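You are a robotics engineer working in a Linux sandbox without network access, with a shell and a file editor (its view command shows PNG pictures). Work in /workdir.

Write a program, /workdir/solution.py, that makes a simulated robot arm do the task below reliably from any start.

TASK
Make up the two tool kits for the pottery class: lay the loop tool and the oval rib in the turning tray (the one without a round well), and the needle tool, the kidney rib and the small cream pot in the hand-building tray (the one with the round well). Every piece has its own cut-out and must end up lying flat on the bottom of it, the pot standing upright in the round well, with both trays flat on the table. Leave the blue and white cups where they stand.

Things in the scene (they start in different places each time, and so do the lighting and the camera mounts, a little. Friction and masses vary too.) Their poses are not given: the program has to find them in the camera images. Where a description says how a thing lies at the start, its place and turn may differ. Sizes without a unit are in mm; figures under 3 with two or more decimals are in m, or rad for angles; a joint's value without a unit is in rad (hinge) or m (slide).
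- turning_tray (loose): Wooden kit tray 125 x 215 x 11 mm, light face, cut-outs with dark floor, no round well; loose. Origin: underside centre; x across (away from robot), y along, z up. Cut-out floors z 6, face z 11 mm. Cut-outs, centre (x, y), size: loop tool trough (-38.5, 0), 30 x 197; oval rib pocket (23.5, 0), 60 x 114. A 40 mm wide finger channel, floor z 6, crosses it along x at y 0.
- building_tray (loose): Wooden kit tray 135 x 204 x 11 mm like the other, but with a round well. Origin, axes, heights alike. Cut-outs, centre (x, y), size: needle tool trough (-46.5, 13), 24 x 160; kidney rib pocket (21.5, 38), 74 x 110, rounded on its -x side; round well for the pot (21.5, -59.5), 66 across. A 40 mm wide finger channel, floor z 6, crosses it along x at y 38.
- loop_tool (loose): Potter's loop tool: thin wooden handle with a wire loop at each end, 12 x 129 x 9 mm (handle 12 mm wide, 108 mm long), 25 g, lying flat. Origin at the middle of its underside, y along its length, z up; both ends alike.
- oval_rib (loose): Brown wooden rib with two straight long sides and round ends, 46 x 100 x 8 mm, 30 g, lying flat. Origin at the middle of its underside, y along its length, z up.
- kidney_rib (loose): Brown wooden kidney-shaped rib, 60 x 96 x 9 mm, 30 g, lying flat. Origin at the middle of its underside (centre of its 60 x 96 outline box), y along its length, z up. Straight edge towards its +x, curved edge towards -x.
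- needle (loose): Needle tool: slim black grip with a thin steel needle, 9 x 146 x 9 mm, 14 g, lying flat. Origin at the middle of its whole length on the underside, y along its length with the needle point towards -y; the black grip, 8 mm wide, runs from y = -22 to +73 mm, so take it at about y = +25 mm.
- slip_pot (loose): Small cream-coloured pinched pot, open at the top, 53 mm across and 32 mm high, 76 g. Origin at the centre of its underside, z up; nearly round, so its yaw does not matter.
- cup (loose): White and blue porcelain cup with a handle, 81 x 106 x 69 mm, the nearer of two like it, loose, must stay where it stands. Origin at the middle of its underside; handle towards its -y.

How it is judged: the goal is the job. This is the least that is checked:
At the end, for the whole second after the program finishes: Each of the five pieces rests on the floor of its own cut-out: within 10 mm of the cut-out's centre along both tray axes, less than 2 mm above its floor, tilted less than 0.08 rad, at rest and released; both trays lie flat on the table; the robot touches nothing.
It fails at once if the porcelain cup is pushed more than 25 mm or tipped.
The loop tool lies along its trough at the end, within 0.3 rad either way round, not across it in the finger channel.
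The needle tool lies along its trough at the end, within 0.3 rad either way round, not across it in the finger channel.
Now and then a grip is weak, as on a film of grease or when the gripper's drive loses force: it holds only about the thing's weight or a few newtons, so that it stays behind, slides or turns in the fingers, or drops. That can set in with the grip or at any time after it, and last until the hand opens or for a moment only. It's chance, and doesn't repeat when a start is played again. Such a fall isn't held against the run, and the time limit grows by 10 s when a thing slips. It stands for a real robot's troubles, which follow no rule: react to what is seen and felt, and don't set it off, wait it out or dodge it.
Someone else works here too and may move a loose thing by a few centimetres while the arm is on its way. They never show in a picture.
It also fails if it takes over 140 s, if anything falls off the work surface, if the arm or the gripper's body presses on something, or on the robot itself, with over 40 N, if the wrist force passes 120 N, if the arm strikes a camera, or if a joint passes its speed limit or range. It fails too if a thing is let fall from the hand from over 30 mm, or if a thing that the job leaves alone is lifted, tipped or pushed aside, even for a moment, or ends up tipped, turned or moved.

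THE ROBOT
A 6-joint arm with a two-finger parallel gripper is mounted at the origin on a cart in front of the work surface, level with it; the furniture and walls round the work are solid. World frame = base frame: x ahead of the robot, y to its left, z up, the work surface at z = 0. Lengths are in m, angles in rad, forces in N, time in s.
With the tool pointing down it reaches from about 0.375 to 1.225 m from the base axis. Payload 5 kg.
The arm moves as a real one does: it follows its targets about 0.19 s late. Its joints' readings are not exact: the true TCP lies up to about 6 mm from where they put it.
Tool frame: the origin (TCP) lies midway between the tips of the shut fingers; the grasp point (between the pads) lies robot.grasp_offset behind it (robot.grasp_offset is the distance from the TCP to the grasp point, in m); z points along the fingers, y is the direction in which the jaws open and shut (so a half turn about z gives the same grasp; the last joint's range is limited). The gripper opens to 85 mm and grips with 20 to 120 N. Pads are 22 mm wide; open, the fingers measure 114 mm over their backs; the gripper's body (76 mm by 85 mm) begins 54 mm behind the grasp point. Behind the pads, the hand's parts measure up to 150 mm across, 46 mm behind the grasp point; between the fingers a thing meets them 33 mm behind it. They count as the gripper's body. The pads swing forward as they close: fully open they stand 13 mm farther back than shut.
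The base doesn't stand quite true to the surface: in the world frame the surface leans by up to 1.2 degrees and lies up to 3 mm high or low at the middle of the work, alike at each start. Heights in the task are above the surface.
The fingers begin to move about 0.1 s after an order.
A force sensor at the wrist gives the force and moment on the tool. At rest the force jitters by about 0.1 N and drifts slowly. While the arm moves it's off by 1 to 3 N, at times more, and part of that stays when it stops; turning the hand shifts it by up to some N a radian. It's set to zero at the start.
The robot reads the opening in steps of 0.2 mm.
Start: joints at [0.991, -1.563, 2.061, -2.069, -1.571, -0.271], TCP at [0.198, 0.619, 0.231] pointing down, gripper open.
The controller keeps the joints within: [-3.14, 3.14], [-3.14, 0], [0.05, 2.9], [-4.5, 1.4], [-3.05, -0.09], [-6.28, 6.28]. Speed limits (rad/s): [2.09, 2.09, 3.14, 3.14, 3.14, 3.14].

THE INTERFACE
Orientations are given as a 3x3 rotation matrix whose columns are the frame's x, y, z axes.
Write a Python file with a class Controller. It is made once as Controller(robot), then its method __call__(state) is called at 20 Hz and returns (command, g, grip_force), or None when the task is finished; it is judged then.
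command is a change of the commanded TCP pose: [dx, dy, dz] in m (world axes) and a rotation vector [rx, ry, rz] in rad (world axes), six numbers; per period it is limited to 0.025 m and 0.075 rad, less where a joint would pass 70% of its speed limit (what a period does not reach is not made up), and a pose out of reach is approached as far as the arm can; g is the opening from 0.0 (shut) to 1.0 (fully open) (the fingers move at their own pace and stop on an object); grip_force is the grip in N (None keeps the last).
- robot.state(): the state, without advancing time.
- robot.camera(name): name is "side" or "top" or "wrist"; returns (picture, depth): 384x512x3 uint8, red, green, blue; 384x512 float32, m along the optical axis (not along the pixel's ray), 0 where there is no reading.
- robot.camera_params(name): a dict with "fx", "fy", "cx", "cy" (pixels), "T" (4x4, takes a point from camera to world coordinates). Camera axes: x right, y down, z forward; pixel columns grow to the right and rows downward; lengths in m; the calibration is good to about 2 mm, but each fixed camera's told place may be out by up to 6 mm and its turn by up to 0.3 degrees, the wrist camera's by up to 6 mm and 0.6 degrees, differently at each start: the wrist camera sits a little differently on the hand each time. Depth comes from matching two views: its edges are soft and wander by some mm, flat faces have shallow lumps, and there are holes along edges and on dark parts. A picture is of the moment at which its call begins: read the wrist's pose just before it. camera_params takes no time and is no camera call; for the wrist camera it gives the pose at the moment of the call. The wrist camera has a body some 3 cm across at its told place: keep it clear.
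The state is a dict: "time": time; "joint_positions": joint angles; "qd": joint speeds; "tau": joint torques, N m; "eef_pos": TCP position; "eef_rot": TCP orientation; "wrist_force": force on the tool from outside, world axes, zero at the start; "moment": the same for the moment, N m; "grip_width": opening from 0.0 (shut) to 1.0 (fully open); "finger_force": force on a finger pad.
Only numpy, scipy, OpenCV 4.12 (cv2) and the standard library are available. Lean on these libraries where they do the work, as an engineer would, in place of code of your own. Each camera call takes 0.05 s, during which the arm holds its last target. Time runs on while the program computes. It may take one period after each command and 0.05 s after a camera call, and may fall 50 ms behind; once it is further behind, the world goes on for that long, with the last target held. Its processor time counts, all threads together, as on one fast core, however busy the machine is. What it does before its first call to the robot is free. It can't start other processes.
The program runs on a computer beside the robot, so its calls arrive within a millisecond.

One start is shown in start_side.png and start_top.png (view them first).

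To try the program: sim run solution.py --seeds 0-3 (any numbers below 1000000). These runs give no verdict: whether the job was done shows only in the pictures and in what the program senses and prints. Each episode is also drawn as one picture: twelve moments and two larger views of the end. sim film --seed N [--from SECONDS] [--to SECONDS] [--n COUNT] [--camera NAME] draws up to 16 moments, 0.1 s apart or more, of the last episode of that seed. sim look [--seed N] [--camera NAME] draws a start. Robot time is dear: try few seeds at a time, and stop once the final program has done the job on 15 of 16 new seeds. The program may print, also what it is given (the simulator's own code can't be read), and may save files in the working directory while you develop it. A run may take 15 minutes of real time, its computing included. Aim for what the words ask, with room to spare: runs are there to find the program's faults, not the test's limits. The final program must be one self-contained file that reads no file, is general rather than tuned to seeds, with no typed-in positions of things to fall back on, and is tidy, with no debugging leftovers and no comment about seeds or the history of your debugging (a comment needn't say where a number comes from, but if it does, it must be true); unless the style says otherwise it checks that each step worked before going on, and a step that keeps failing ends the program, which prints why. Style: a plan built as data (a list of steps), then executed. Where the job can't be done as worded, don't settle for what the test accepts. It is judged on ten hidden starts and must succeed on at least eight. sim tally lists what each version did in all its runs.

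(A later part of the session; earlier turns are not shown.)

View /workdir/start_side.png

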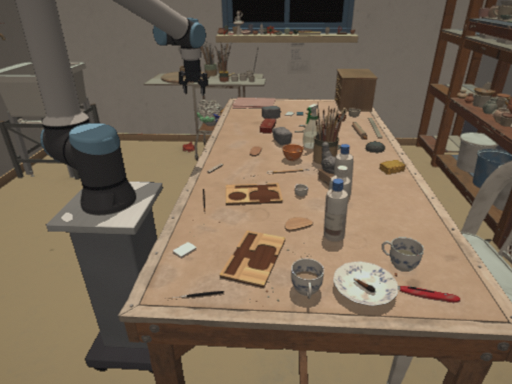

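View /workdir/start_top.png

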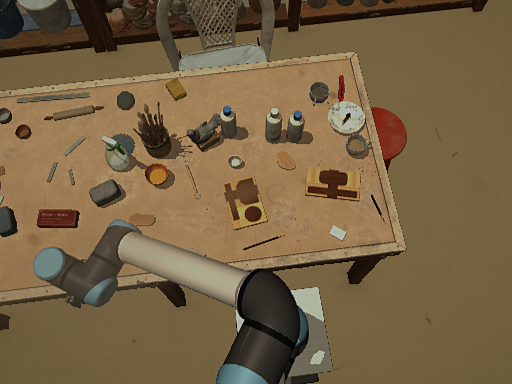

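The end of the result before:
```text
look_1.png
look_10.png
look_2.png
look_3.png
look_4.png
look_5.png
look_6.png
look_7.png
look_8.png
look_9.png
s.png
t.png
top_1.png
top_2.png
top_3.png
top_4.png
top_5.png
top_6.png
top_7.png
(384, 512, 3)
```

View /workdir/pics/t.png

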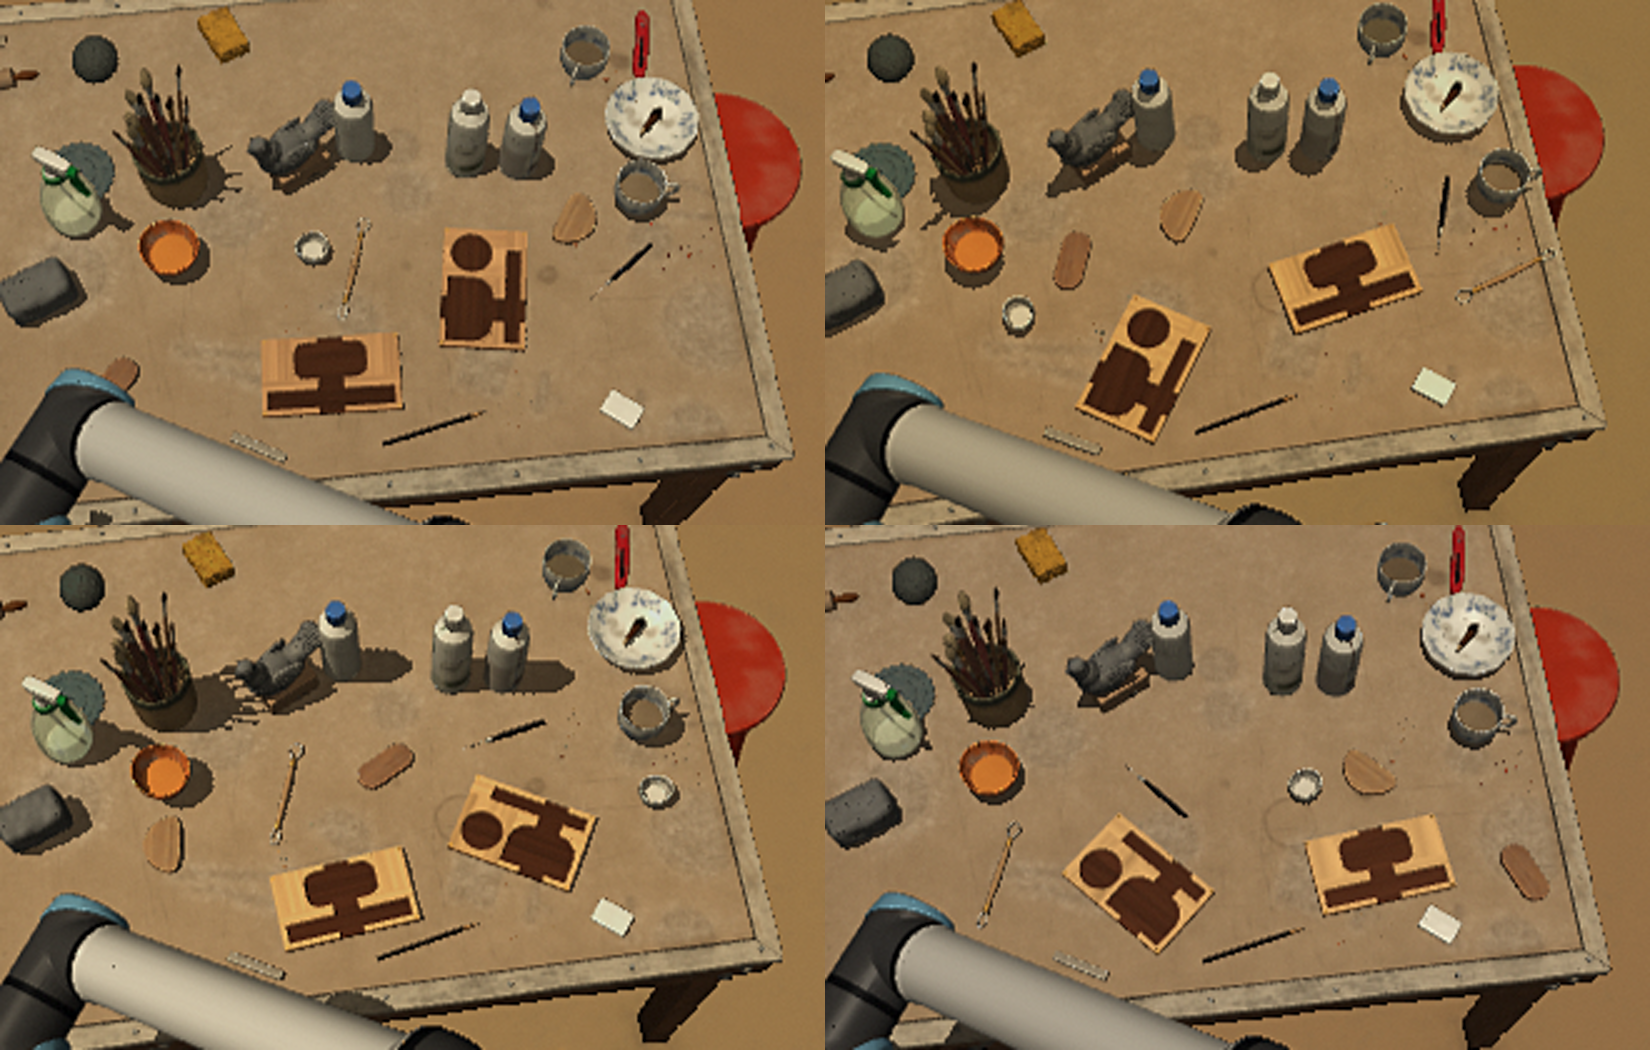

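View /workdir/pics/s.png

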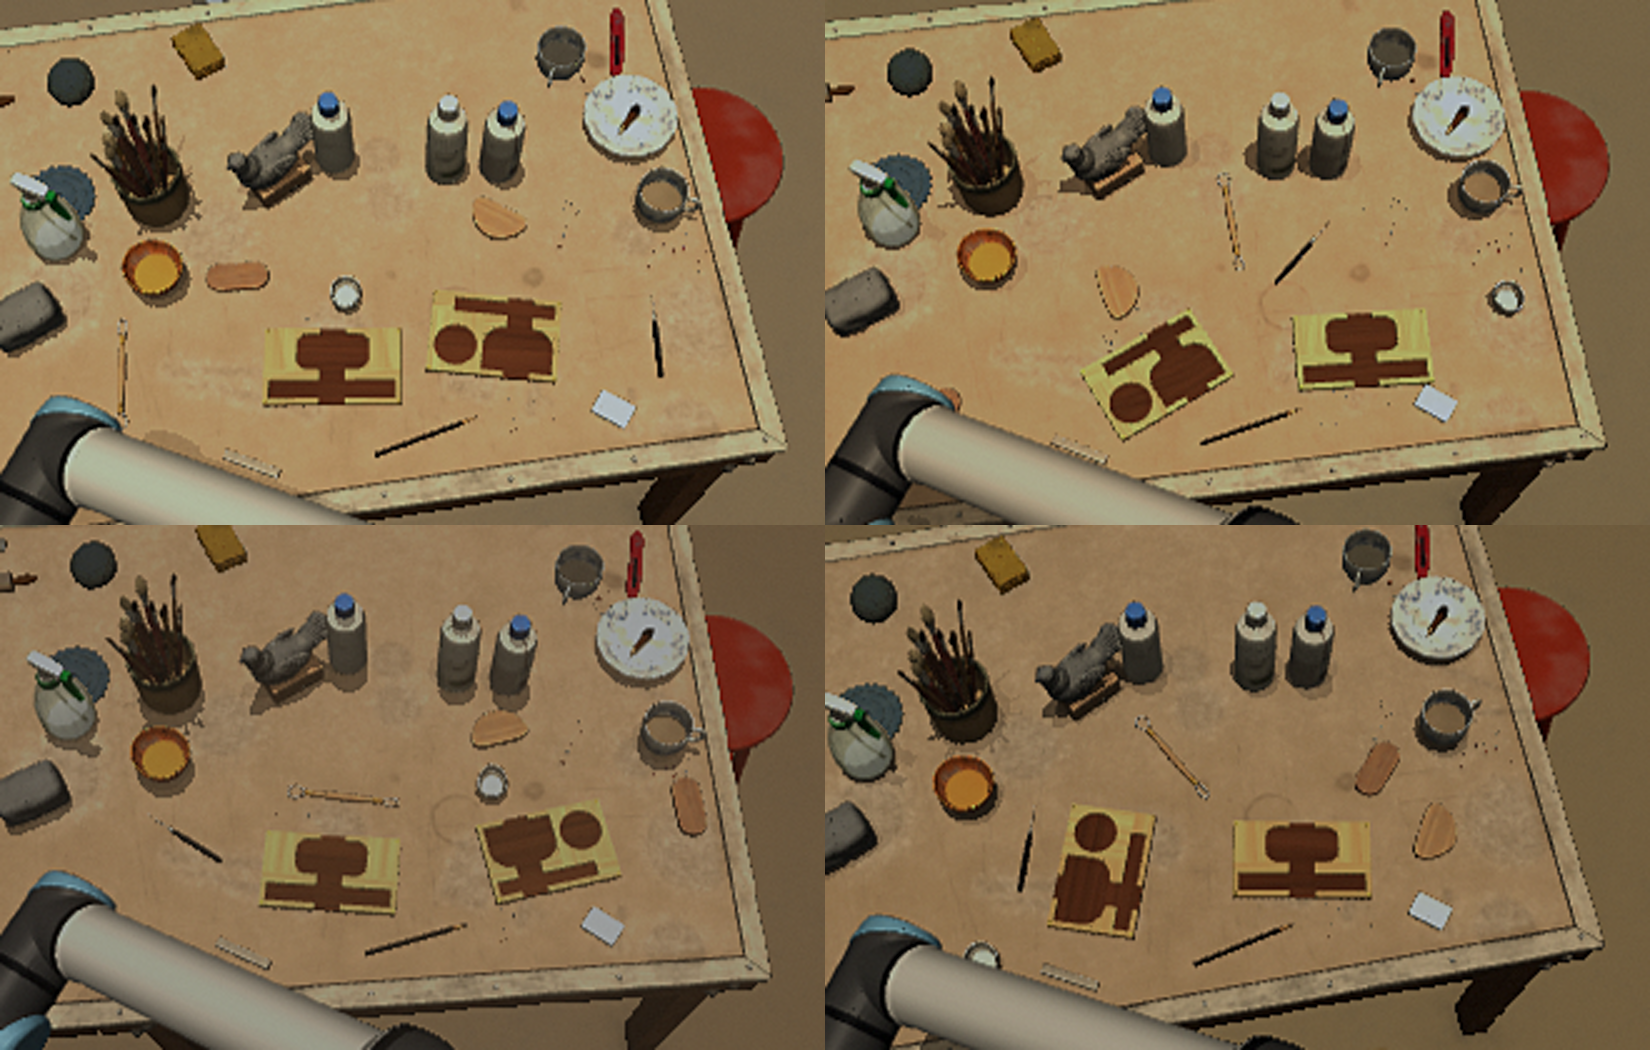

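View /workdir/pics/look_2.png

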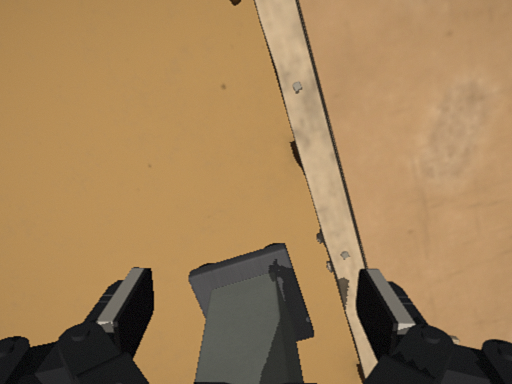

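```bash
mkdir -p /workdir/dev/data; cd /workdir; cat > dev/probe0.py <<'E'
import numpy as np, pickle, time
np.set_printoptions(precision=4,suppress=True)
class Controller:
    def __init__(s,robot): s.r=robot
    def __call__(s,st):
        r=s.r; print(st, r.grasp_offset, [a for a in dir(r) if a[0]!='_'])
        out={}
        for n in ('top','side','wrist'):
            p=r.camera_params(n); print(n,p); out[n]=(p,)+tuple(r.camera(n))
        out['st']=st
        pickle.dump(out,open('/workdir/dev/data/p0.pkl','wb'))
        return None
E
sim run dev/probe0.py --seeds 0; ls dev/data
```

```text
seed 0: ran (1.45 s)
  peaks (forces smoothed over 0.04 s; joint_speed as a share of its limit): {'wrist_N': 0.03, 'joint_speed': 0.0}
  printed:
    {'time': 0.0, 'joint_positions': array([ 0.991 , -1.5633,  2.0612, -2.0688, -1.5708, -0.271 ]), 'qd': array([ 0.0013, -0.0008, -0.0027, -0.0012, -0.0021, -0.0002]), 'tau': array([ -1.0472, -41.391 , -41.6022,  -4.1468,  -0.0372,   0.0118]), 'eef_pos': array([0.1976, 0.6193, 0.2313]), 'eef_rot': array([[ 0.3039,  0.9527,  0.0001],
           [ 0.9527, -0.3039,  0.0001],
           [ 0.0001,  0.    , -1.    ]]), 'wrist_force': array([0., 0., 0.]), 'moment': array([-0.    , -0.0004,  0.0002]), 'finger_force': 0.0, 'grip_width': 1.0011709601873537} 0.0187 ['IKError', 'camera', 'camera_params', 'grasp_offset', 'state']
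    top {'fx': 492.78494986087617, 'fy': 492.78494986087617, 'cx': 252.4056401164474, 'cy': 190.74768485176978, 'T': array([[-0.1036, -0.9285,  0.3566, -0.1436],
           [-0.9946,  0.0949, -0.042 ,  0.1224],
           [ 0.0052, -0.359 , -0.9333,  1.838 ],
           [ 0.    ,  0.    ,  0.    ,  1.    ]])}
    side {'fx': 370.08488072148316, 'fy': 370.08488072148316, 'cx': 257.00277166961945, 'cy': 193.2131601120493, 'T': array([[ 0.9981, -0.0125, -0.0607,  0.6055],
           [ 0.0474, -0.4769,  0.8777, -1.1283],
           [-0.0399, -0.8789, -0.4753,  0.6589],
           [ 0.    ,  0.    ,  0.    ,  1.    ]])}
    wrist {'fx': 354.0048860282278, 'fy': 354.0048860282278, 'cx': 252.86319728006453, 'cy': 194.3201455644025, 'T': array([[ 0.9529, -0.2896, -0.0905,  0.2213],
           [-0.3034, -0.9088, -0.2865,  0.6925],
           [ 0.0008,  0.3005, -0.9538,  0.3732],
           [ 0.    ,  0.    ,  0.    ,  1.    ]])}
1 run
p0.pkl
```

```bash
cd /workdir; cat > dev/v0.py <<'E'
import numpy as np,cv2,pickle
d=pickle.load(open('dev/data/p0.pkl','rb'))
def cloud(p,dep):
    v,u=np.mgrid[:384,:512]
    P=np.stack([(u-p['cx'])/p['fx']*dep,(v-p['cy'])/p['fy']*dep,dep],-1)
    return P@p['T'][:3,:3].T+p['T'][:3,3]
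outs=[]
for n in ('top','side'):
    p,im,dep=d[n]
    X,Y=np.meshgrid(np.arange(1.1,0.2,-.00125),np.arange(.8,-.8,-.00125),indexing='ij')
    P=(np.stack([X,Y,0*X],-1)-p['T'][:3,3])@p['T'][:3,:3]
    u=(P[...,0]/P[...,2]*p['fx']+p['cx']).astype('f4');v=(P[...,1]/P[...,2]*p['fy']+p['cy']).astype('f4')
    o=cv2.remap(im,u,v,cv2.INTER_CUBIC)[...,::-1].copy()
    z=cloud(p,dep)[...,2].astype('f4'); z[dep==0]=-1
    zz=cv2.applyColorMap(np.clip((cv2.remap(z,u,v,cv2.INTER_NEAREST)+.02)/.06*255,0,255).astype('u1'),cv2.COLORMAP_JET)
    for x in np.arange(.3,1.1,.1): cv2.putText(o,'%.1f'%x,(0,int((1.1-x)/.00125)),0,.5,(0,0,255))
    for y in np.arange(-.7,.8,.1): cv2.putText(o,'|%.1f'%y,(int((.8-y)/.00125),700),0,.5,(0,0,255))
    cv2.imwrite(f'pics/{n}.png',np.vstack([o,zz]))
E
python3 dev/v0.py
```

View /workdir/pics/top.png

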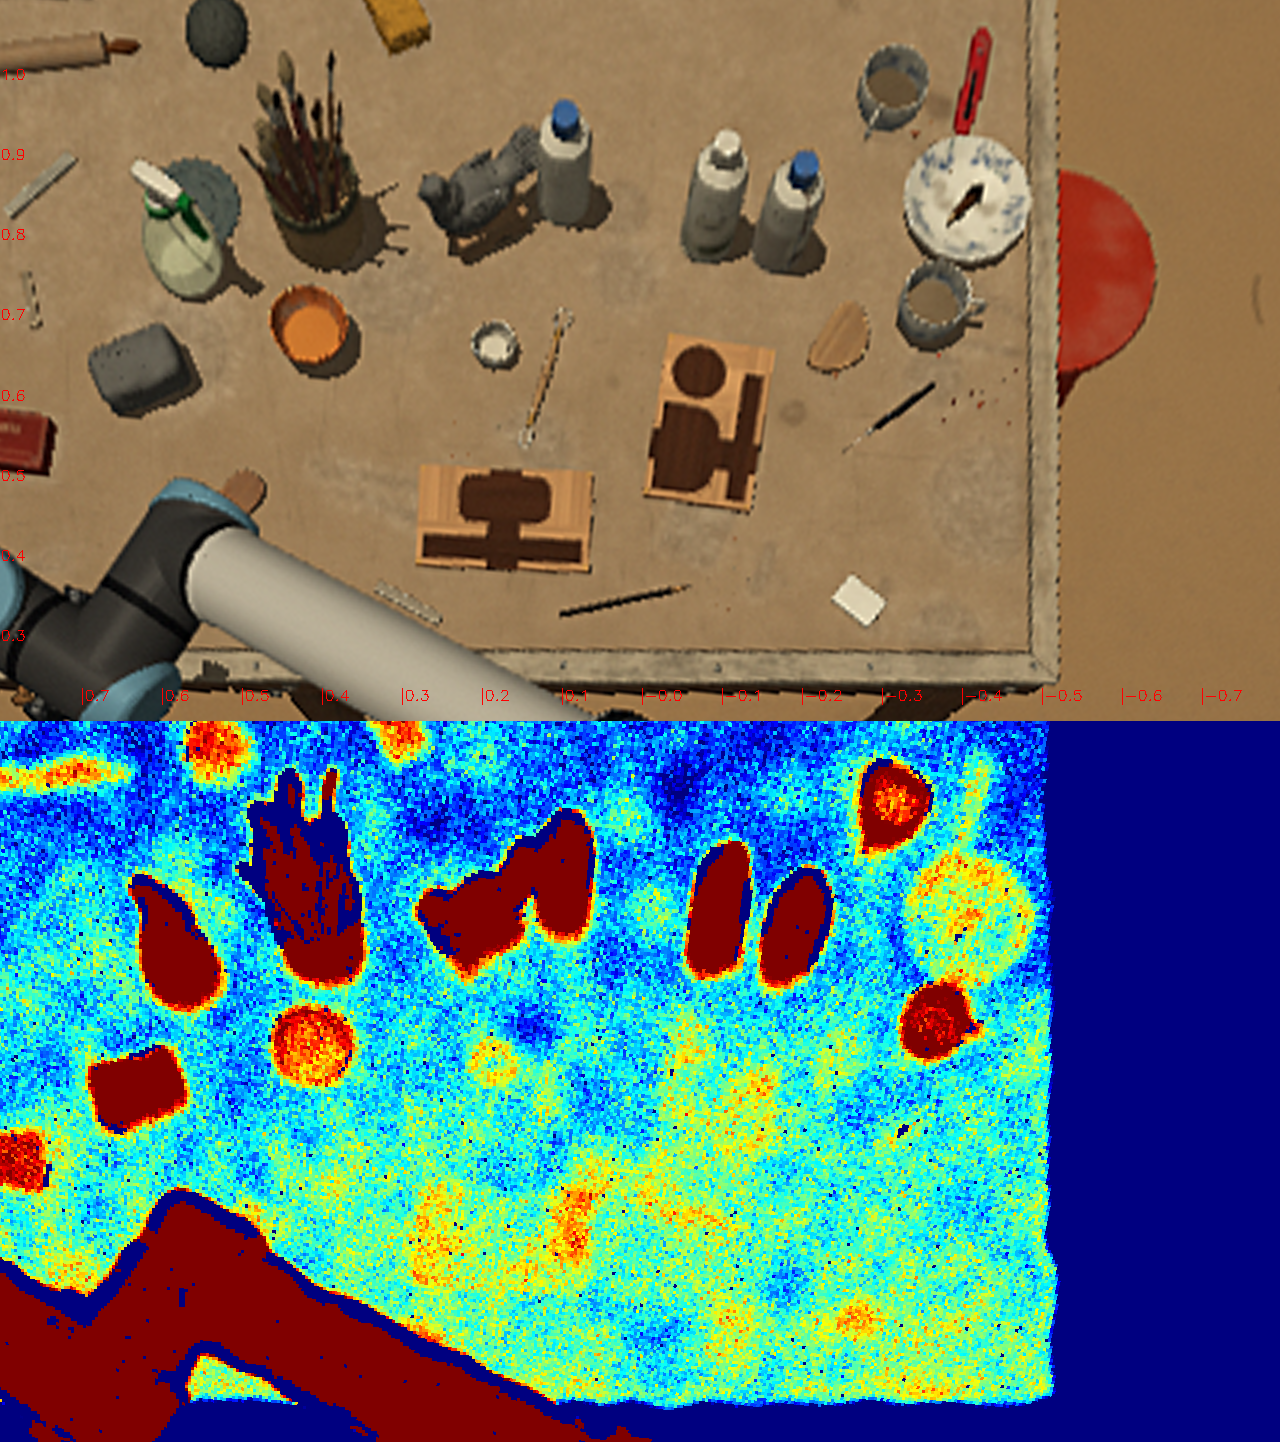

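```bash
cd /workdir; cat > dev/probe1.py <<'E'
import numpy as np, pickle
from scipy.spatial.transform import Rotation as Rot
np.set_printoptions(precision=4,suppress=True)
def down(yaw,tilt=0):
    return Rot.from_euler('z',yaw).as_matrix()@np.diag([1.,-1,-1])@Rot.from_euler('y',tilt).as_matrix()
class Controller:
    def __init__(s,robot):
        s.r=robot; s.gen=s.run(); s.g=1.; s.views=[]; s.log=[]; s.p=None
    def __call__(s,st):
        s.st=st
        if s.p is None: s.p=st['eef_pos'].copy(); s.R=st['eef_rot'].copy()
        c=next(s.gen,None)
        s.log.append((st,s.p.copy(),s.g))
        if c is None:
            pickle.dump((s.views,s.log),open('/workdir/dev/data/p1.pkl','wb')); return None
        s.p+=c[:3]; s.R=Rot.from_rotvec(c[3:]).as_matrix()@s.R
        return c,s.g,30
    def wait(s,n):
        for _ in range(n): yield np.zeros(6)
    def move(s,p,R,settle=8):
        d=np.r_[np.array(p)-s.p,Rot.from_matrix(R@s.R.T).as_rotvec()]
        n=int(max(np.linalg.norm(d[:3])/.02*1.5,np.linalg.norm(d[3:])/.065*1.5,6))
        t=np.linspace(0,1,n+1); f=3*t*t-2*t**3
        for k in np.diff(f): yield d*k
        yield from s.wait(settle)
        if settle: print(round(s.st['time'],2),'err',(s.st['eef_pos']-s.p)*1e3,Rot.from_matrix(s.st['eef_rot']@s.R.T).as_rotvec(),s.st['wrist_force'],s.st['joint_positions'])
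    def snap(s,tag):
        st=s.r.state();p=s.r.camera_params('wrist');im,d=s.r.camera('wrist');s.views.append((tag,st,p,im,d))
    def run(s):
        yield from s.move((.4,.5,.33),down(0,.305),0)
        for y in (.4,.05,-.27):
            yield from s.move((.53,y,.33),down(0,.305)); s.snap('survey')
        for tag,x,y,yaw,g in (('needle',.59,-.32,2.2,.4),('kidney',.665,-.245,2.7,.9),('build',.565,-.085,2.95,.9),('loop',.62,.12,2.85,.4),('pot',.66,.185,2.85,.9),('turn',.445,.17,1.57,.7),('oval',.47,.51,2.5,.8)):
            s.g=g
            yield from s.move((x,y,.14),down(yaw)); s.snap(tag)
            yield from s.move((x,y,.06),down(yaw)); s.snap(tag+'_low')
            yield from s.move((x,y,.12),down(yaw),0)
        s.g=0
        yield from s.move((.53,.36,.1),down(2.5)); s.snap('bare')
        yield from s.move((.53,.36,.02),down(2.5)); s.snap('bare_low')
        f0=s.st['wrist_force'][2]
        while s.st['wrist_force'][2]-f0<3 and s.p[2]>-.02: yield np.array([0,0,-.0005,0,0,0])
        for i in range(8):
            print('touch',s.p[2],s.st['eef_pos'][2],s.st['wrist_force'][2]-f0); yield np.zeros(6)
        yield from s.move((.53,.36,.05),down(2.5))
E
sim run dev/probe1.py --seeds 0
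cat > dev/v1.py <<'E'
import numpy as np,cv2,pickle
V,L=pickle.load(open('dev/data/p1.pkl','rb'))
def cloud(p,dep):
    v,u=np.mgrid[:384,:512]
    P=np.stack([(u-p['cx'])/p['fx']*dep,(v-p['cy'])/p['fy']*dep,dep],-1)
    return P@p['T'][:3,:3].T+p['T'][:3,3]
o=[]
for tag,st,p,im,d in V:
    P=cloud(p,d);m=(d>0)&(abs(P[...,2])<.03)
    for t in (.01,.005,.003,.002,.002):
        A=np.c_[P[m][:,:2]-st['eef_pos'][:2],np.ones(m.sum())];c=np.linalg.lstsq(A,P[m][:,2],rcond=None)[0]
        h=P[...,2]-(P[...,:2]-st['eef_pos'][:2])@c[:2]-c[2];m=(d>0)&(abs(h)<t)
    print(tag,np.round(c*1e3,1),h[m].std())
    zz=cv2.applyColorMap(np.clip((h+.005)/.02*255,0,255).astype('u1'),cv2.COLORMAP_JET);zz[d==0]=0
    o.append(np.vstack([im[...,::-1],zz]))
cv2.imwrite('pics/a.png',np.hstack(o[:3]))
cv2.imwrite('pics/b.png',np.vstack([np.hstack(o[3:7]),np.hstack(o[7:11])]))
cv2.imwrite('pics/c.png',np.vstack([np.hstack(o[11:15]),np.hstack(o[15:19])]))
E
python3 dev/v1.py
```

```text
seed 0: ran (30.15 s)
  peaks (forces smoothed over 0.04 s; joint_speed as a share of its limit): {'wrist_N': 72.61, 'joint_speed': 0.41}
  printed:
    2.45 err [-0.6036  0.5022 -0.0242] [-0.      0.     -0.0002] [ 0.8846 -0.8622 -0.0265] [ 0.4399 -1.6905  2.0783 -2.236  -1.6991  0.4222]
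    4.2 err [0.0266 0.4383 0.0042] [-0.      0.     -0.0001] [ 1.0815 -0.837   0.4219] [-0.2875 -1.9906  2.2909 -2.1642 -1.4856 -0.2748]
    5.8 err [ 0.0147  0.5139 -0.0181] [ 0.      0.     -0.0001] [ 1.1241 -1.0438  0.2188] [-0.8888 -1.8497  2.1836 -2.1005 -1.3355 -0.8654]
    8.8 err [-0.0274  0.0316  0.0581] [ 0.0002 -0.0001 -0.0009] [-1.2698 -0.2187 -0.0814] [-0.7593 -1.434   2.1122 -2.249  -1.5706 -2.9584]
    9.55 err [-0.0615  0.0444  0.8705] [ 0.0003  0.0003 -0.    ] [-1.22   -0.3682 -0.373 ] [-0.7592 -1.3283  2.1684 -2.4104 -1.5708 -2.9592]
    10.85 err [-0.4    -0.4264 -0.1072] [-0.    -0.    -0.003] [-1.9875 -0.8449  0.0468] [-0.6019 -1.3775  2.0434 -2.2368 -1.5708 -3.2989]
    11.6 err [-0.0707  0.0355  0.8626] [ 0.0002  0.0003 -0.    ] [-1.8646 -0.6683 -0.0413] [-0.6011 -1.2779  2.0967 -2.3892 -1.5708 -3.301 ]
    13.05 err [ 0.4167 -0.5746 -0.0267] [-0.     -0.0001 -0.001 ] [-1.584  -1.4333  0.0976] [-0.4594 -1.5958  2.2867 -2.2618 -1.5708 -3.4084]
    13.8 err [-0.0619  0.0177  0.8867] [ 0.0002  0.0004 -0.    ] [-1.7652 -1.3887  0.0483] [-0.4588 -1.472   2.352  -2.4505 -1.5708 -3.4088]
    15.3 err [-0.1621 -0.7124 -0.0695] [ 0.     -0.      0.0006] [-1.7575 -1.2363 -0.0702] [-0.0892 -1.4965  2.1841 -2.2585 -1.5708 -2.9397]
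    16.05 err [-0.07   -0.003   0.8768] [ 0.      0.0004 -0.    ] [-1.7986 -1.0723 -0.0925] [-0.088  -1.3834  2.2426 -2.4295 -1.5708 -2.938 ]
    17.1 err [-0.4392 -0.8362 -0.2675] [ 0.     -0.0001  0.0002] [-1.4523 -0.72    0.5333] [ 0.0154 -1.4129  2.0876 -2.2457 -1.5708 -2.8348]
    17.85 err [-0.0744 -0.0114  0.8662] [-0.      0.0004 -0.    ] [-1.8744 -0.3968 -0.3213] [ 0.0166 -1.309   2.1413 -2.4027 -1.5708 -2.8334]
    20.05 err [ 0.2349  0.0224 -0.0052] [ 0.     -0.      0.0016] [-0.6155  0.2796 -0.0914] [-0.009  -1.7792  2.4408 -2.2324 -1.5708 -1.5805]
    20.8 err [-0.0493 -0.0095  0.9003] [ 0.      0.0004 -0.    ] [-0.6519  0.1794  0.1118] [-0.009  -1.633   2.518  -2.4554 -1.5708 -1.579 ]
    22.8 err [-0.0235 -0.4871 -0.0375] [ 0.      0.     -0.0014] [-1.4089 -0.2145 -0.254 ] [ 0.572  -1.4005  2.0719 -2.2422 -1.5708 -1.9266]
    23.55 err [-0.0576 -0.0501  0.8641] [-0.0002  0.0003 -0.    ] [-1.3744 -0.3887  0.0973] [ 0.5726 -1.2981  2.1259 -2.3982 -1.5708 -1.9274]
    24.9 err [-0.2449  0.729   0.0889] [-0.      0.     -0.0002] [-1.8262 -0.4618 -0.1124] [ 0.3229 -1.4281  2.1987 -2.3413 -1.5708 -2.1769]
    25.65 err [-0.068  -0.0345  0.8771] [-0.0001  0.0004 -0.    ] [-1.5395 -0.5595 -0.0536] [ 0.3216 -1.3056  2.2473 -2.5121 -1.5708 -2.1784]
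    touch -0.0005000000000000104 0.0013776477452404658 16.46744917655502
    touch -0.0005000000000000104 0.001224129288295052 36.85818446044492
    touch -0.0005000000000000104 0.0011336899501855867 49.11353865138825
    touch -0.0005000000000000104 0.0010775731152922845 56.13270545946092
    touch -0.0005000000000000104 0.0010469773208041586 60.1021067600092
    touch -0.0005000000000000104 0.0010325461652700048 62.179928764883456
    touch -0.0005000000000000104 0.0010226416463992097 63.49148904071664
    touch -0.0005000000000000104 0.0010171579628344384 64.19050311842835
    28.85 err [ 0.0909  0.0386 -0.5644] [ 0.0001 -0.0002  0.    ] [-1.7014 -0.216  -0.2058] [ 0.3216 -1.3524  2.2324 -2.451  -1.5708 -2.1784]
seed 0 drawn, picture: /workdir/pics/film_2_0.png
1 run
survey [-11.3   6.9  -0.2] 0.0008453193689114773
survey [-11.2  -0.7  -0.3] 0.000846189989755781
survey [-14.9  -5.3  -0.2] 0.0008528583668827285
needle [-17.9 -14.3   0.6] 0.0007129984828627803
needle_low [-17.7 -14.5   0.9] 0.0006579943988493942
kidney [-13.3 -15.4  -0.7] 0.0007032496424976552
kidney_low [-13.3 -15.5  -0.4] 0.0006465977622104611
build [-10.5 -14.6   0.6] 0.0006965298011949222
build_low [ 13.5 -17.3   2.9] 0.0009987558222280695
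loop [ -9.8 -11.   -0.4] 0.0006997764015759041
loop_low [ -9.9 -10.9  -0.2] 0.0006537098925526904
pot [-9.8 -9.7 -1.1] 0.00070040914722583
pot_low [-9.8 -9.6 -0.8] 0.0006481842966509831
turn [-16.4  -3.4   2.3] 0.0007262461469363417
turn_low [-16.9  -3.3   2.6] 0.000659322064006447
oval [-13.5  -3.    2.4] 0.0007029948587964226
oval_low [-13.9  -3.1   2.6] 0.0006441921218539656
bare [-12.8  -5.7   1.3] 0.000675672092869127
bare_low [-12.8  -5.8   1.5] 0.0006296495603143143
```

View /workdir/pics/a.png

View /workdir/pics/b.png

View /workdir/pics/c.png

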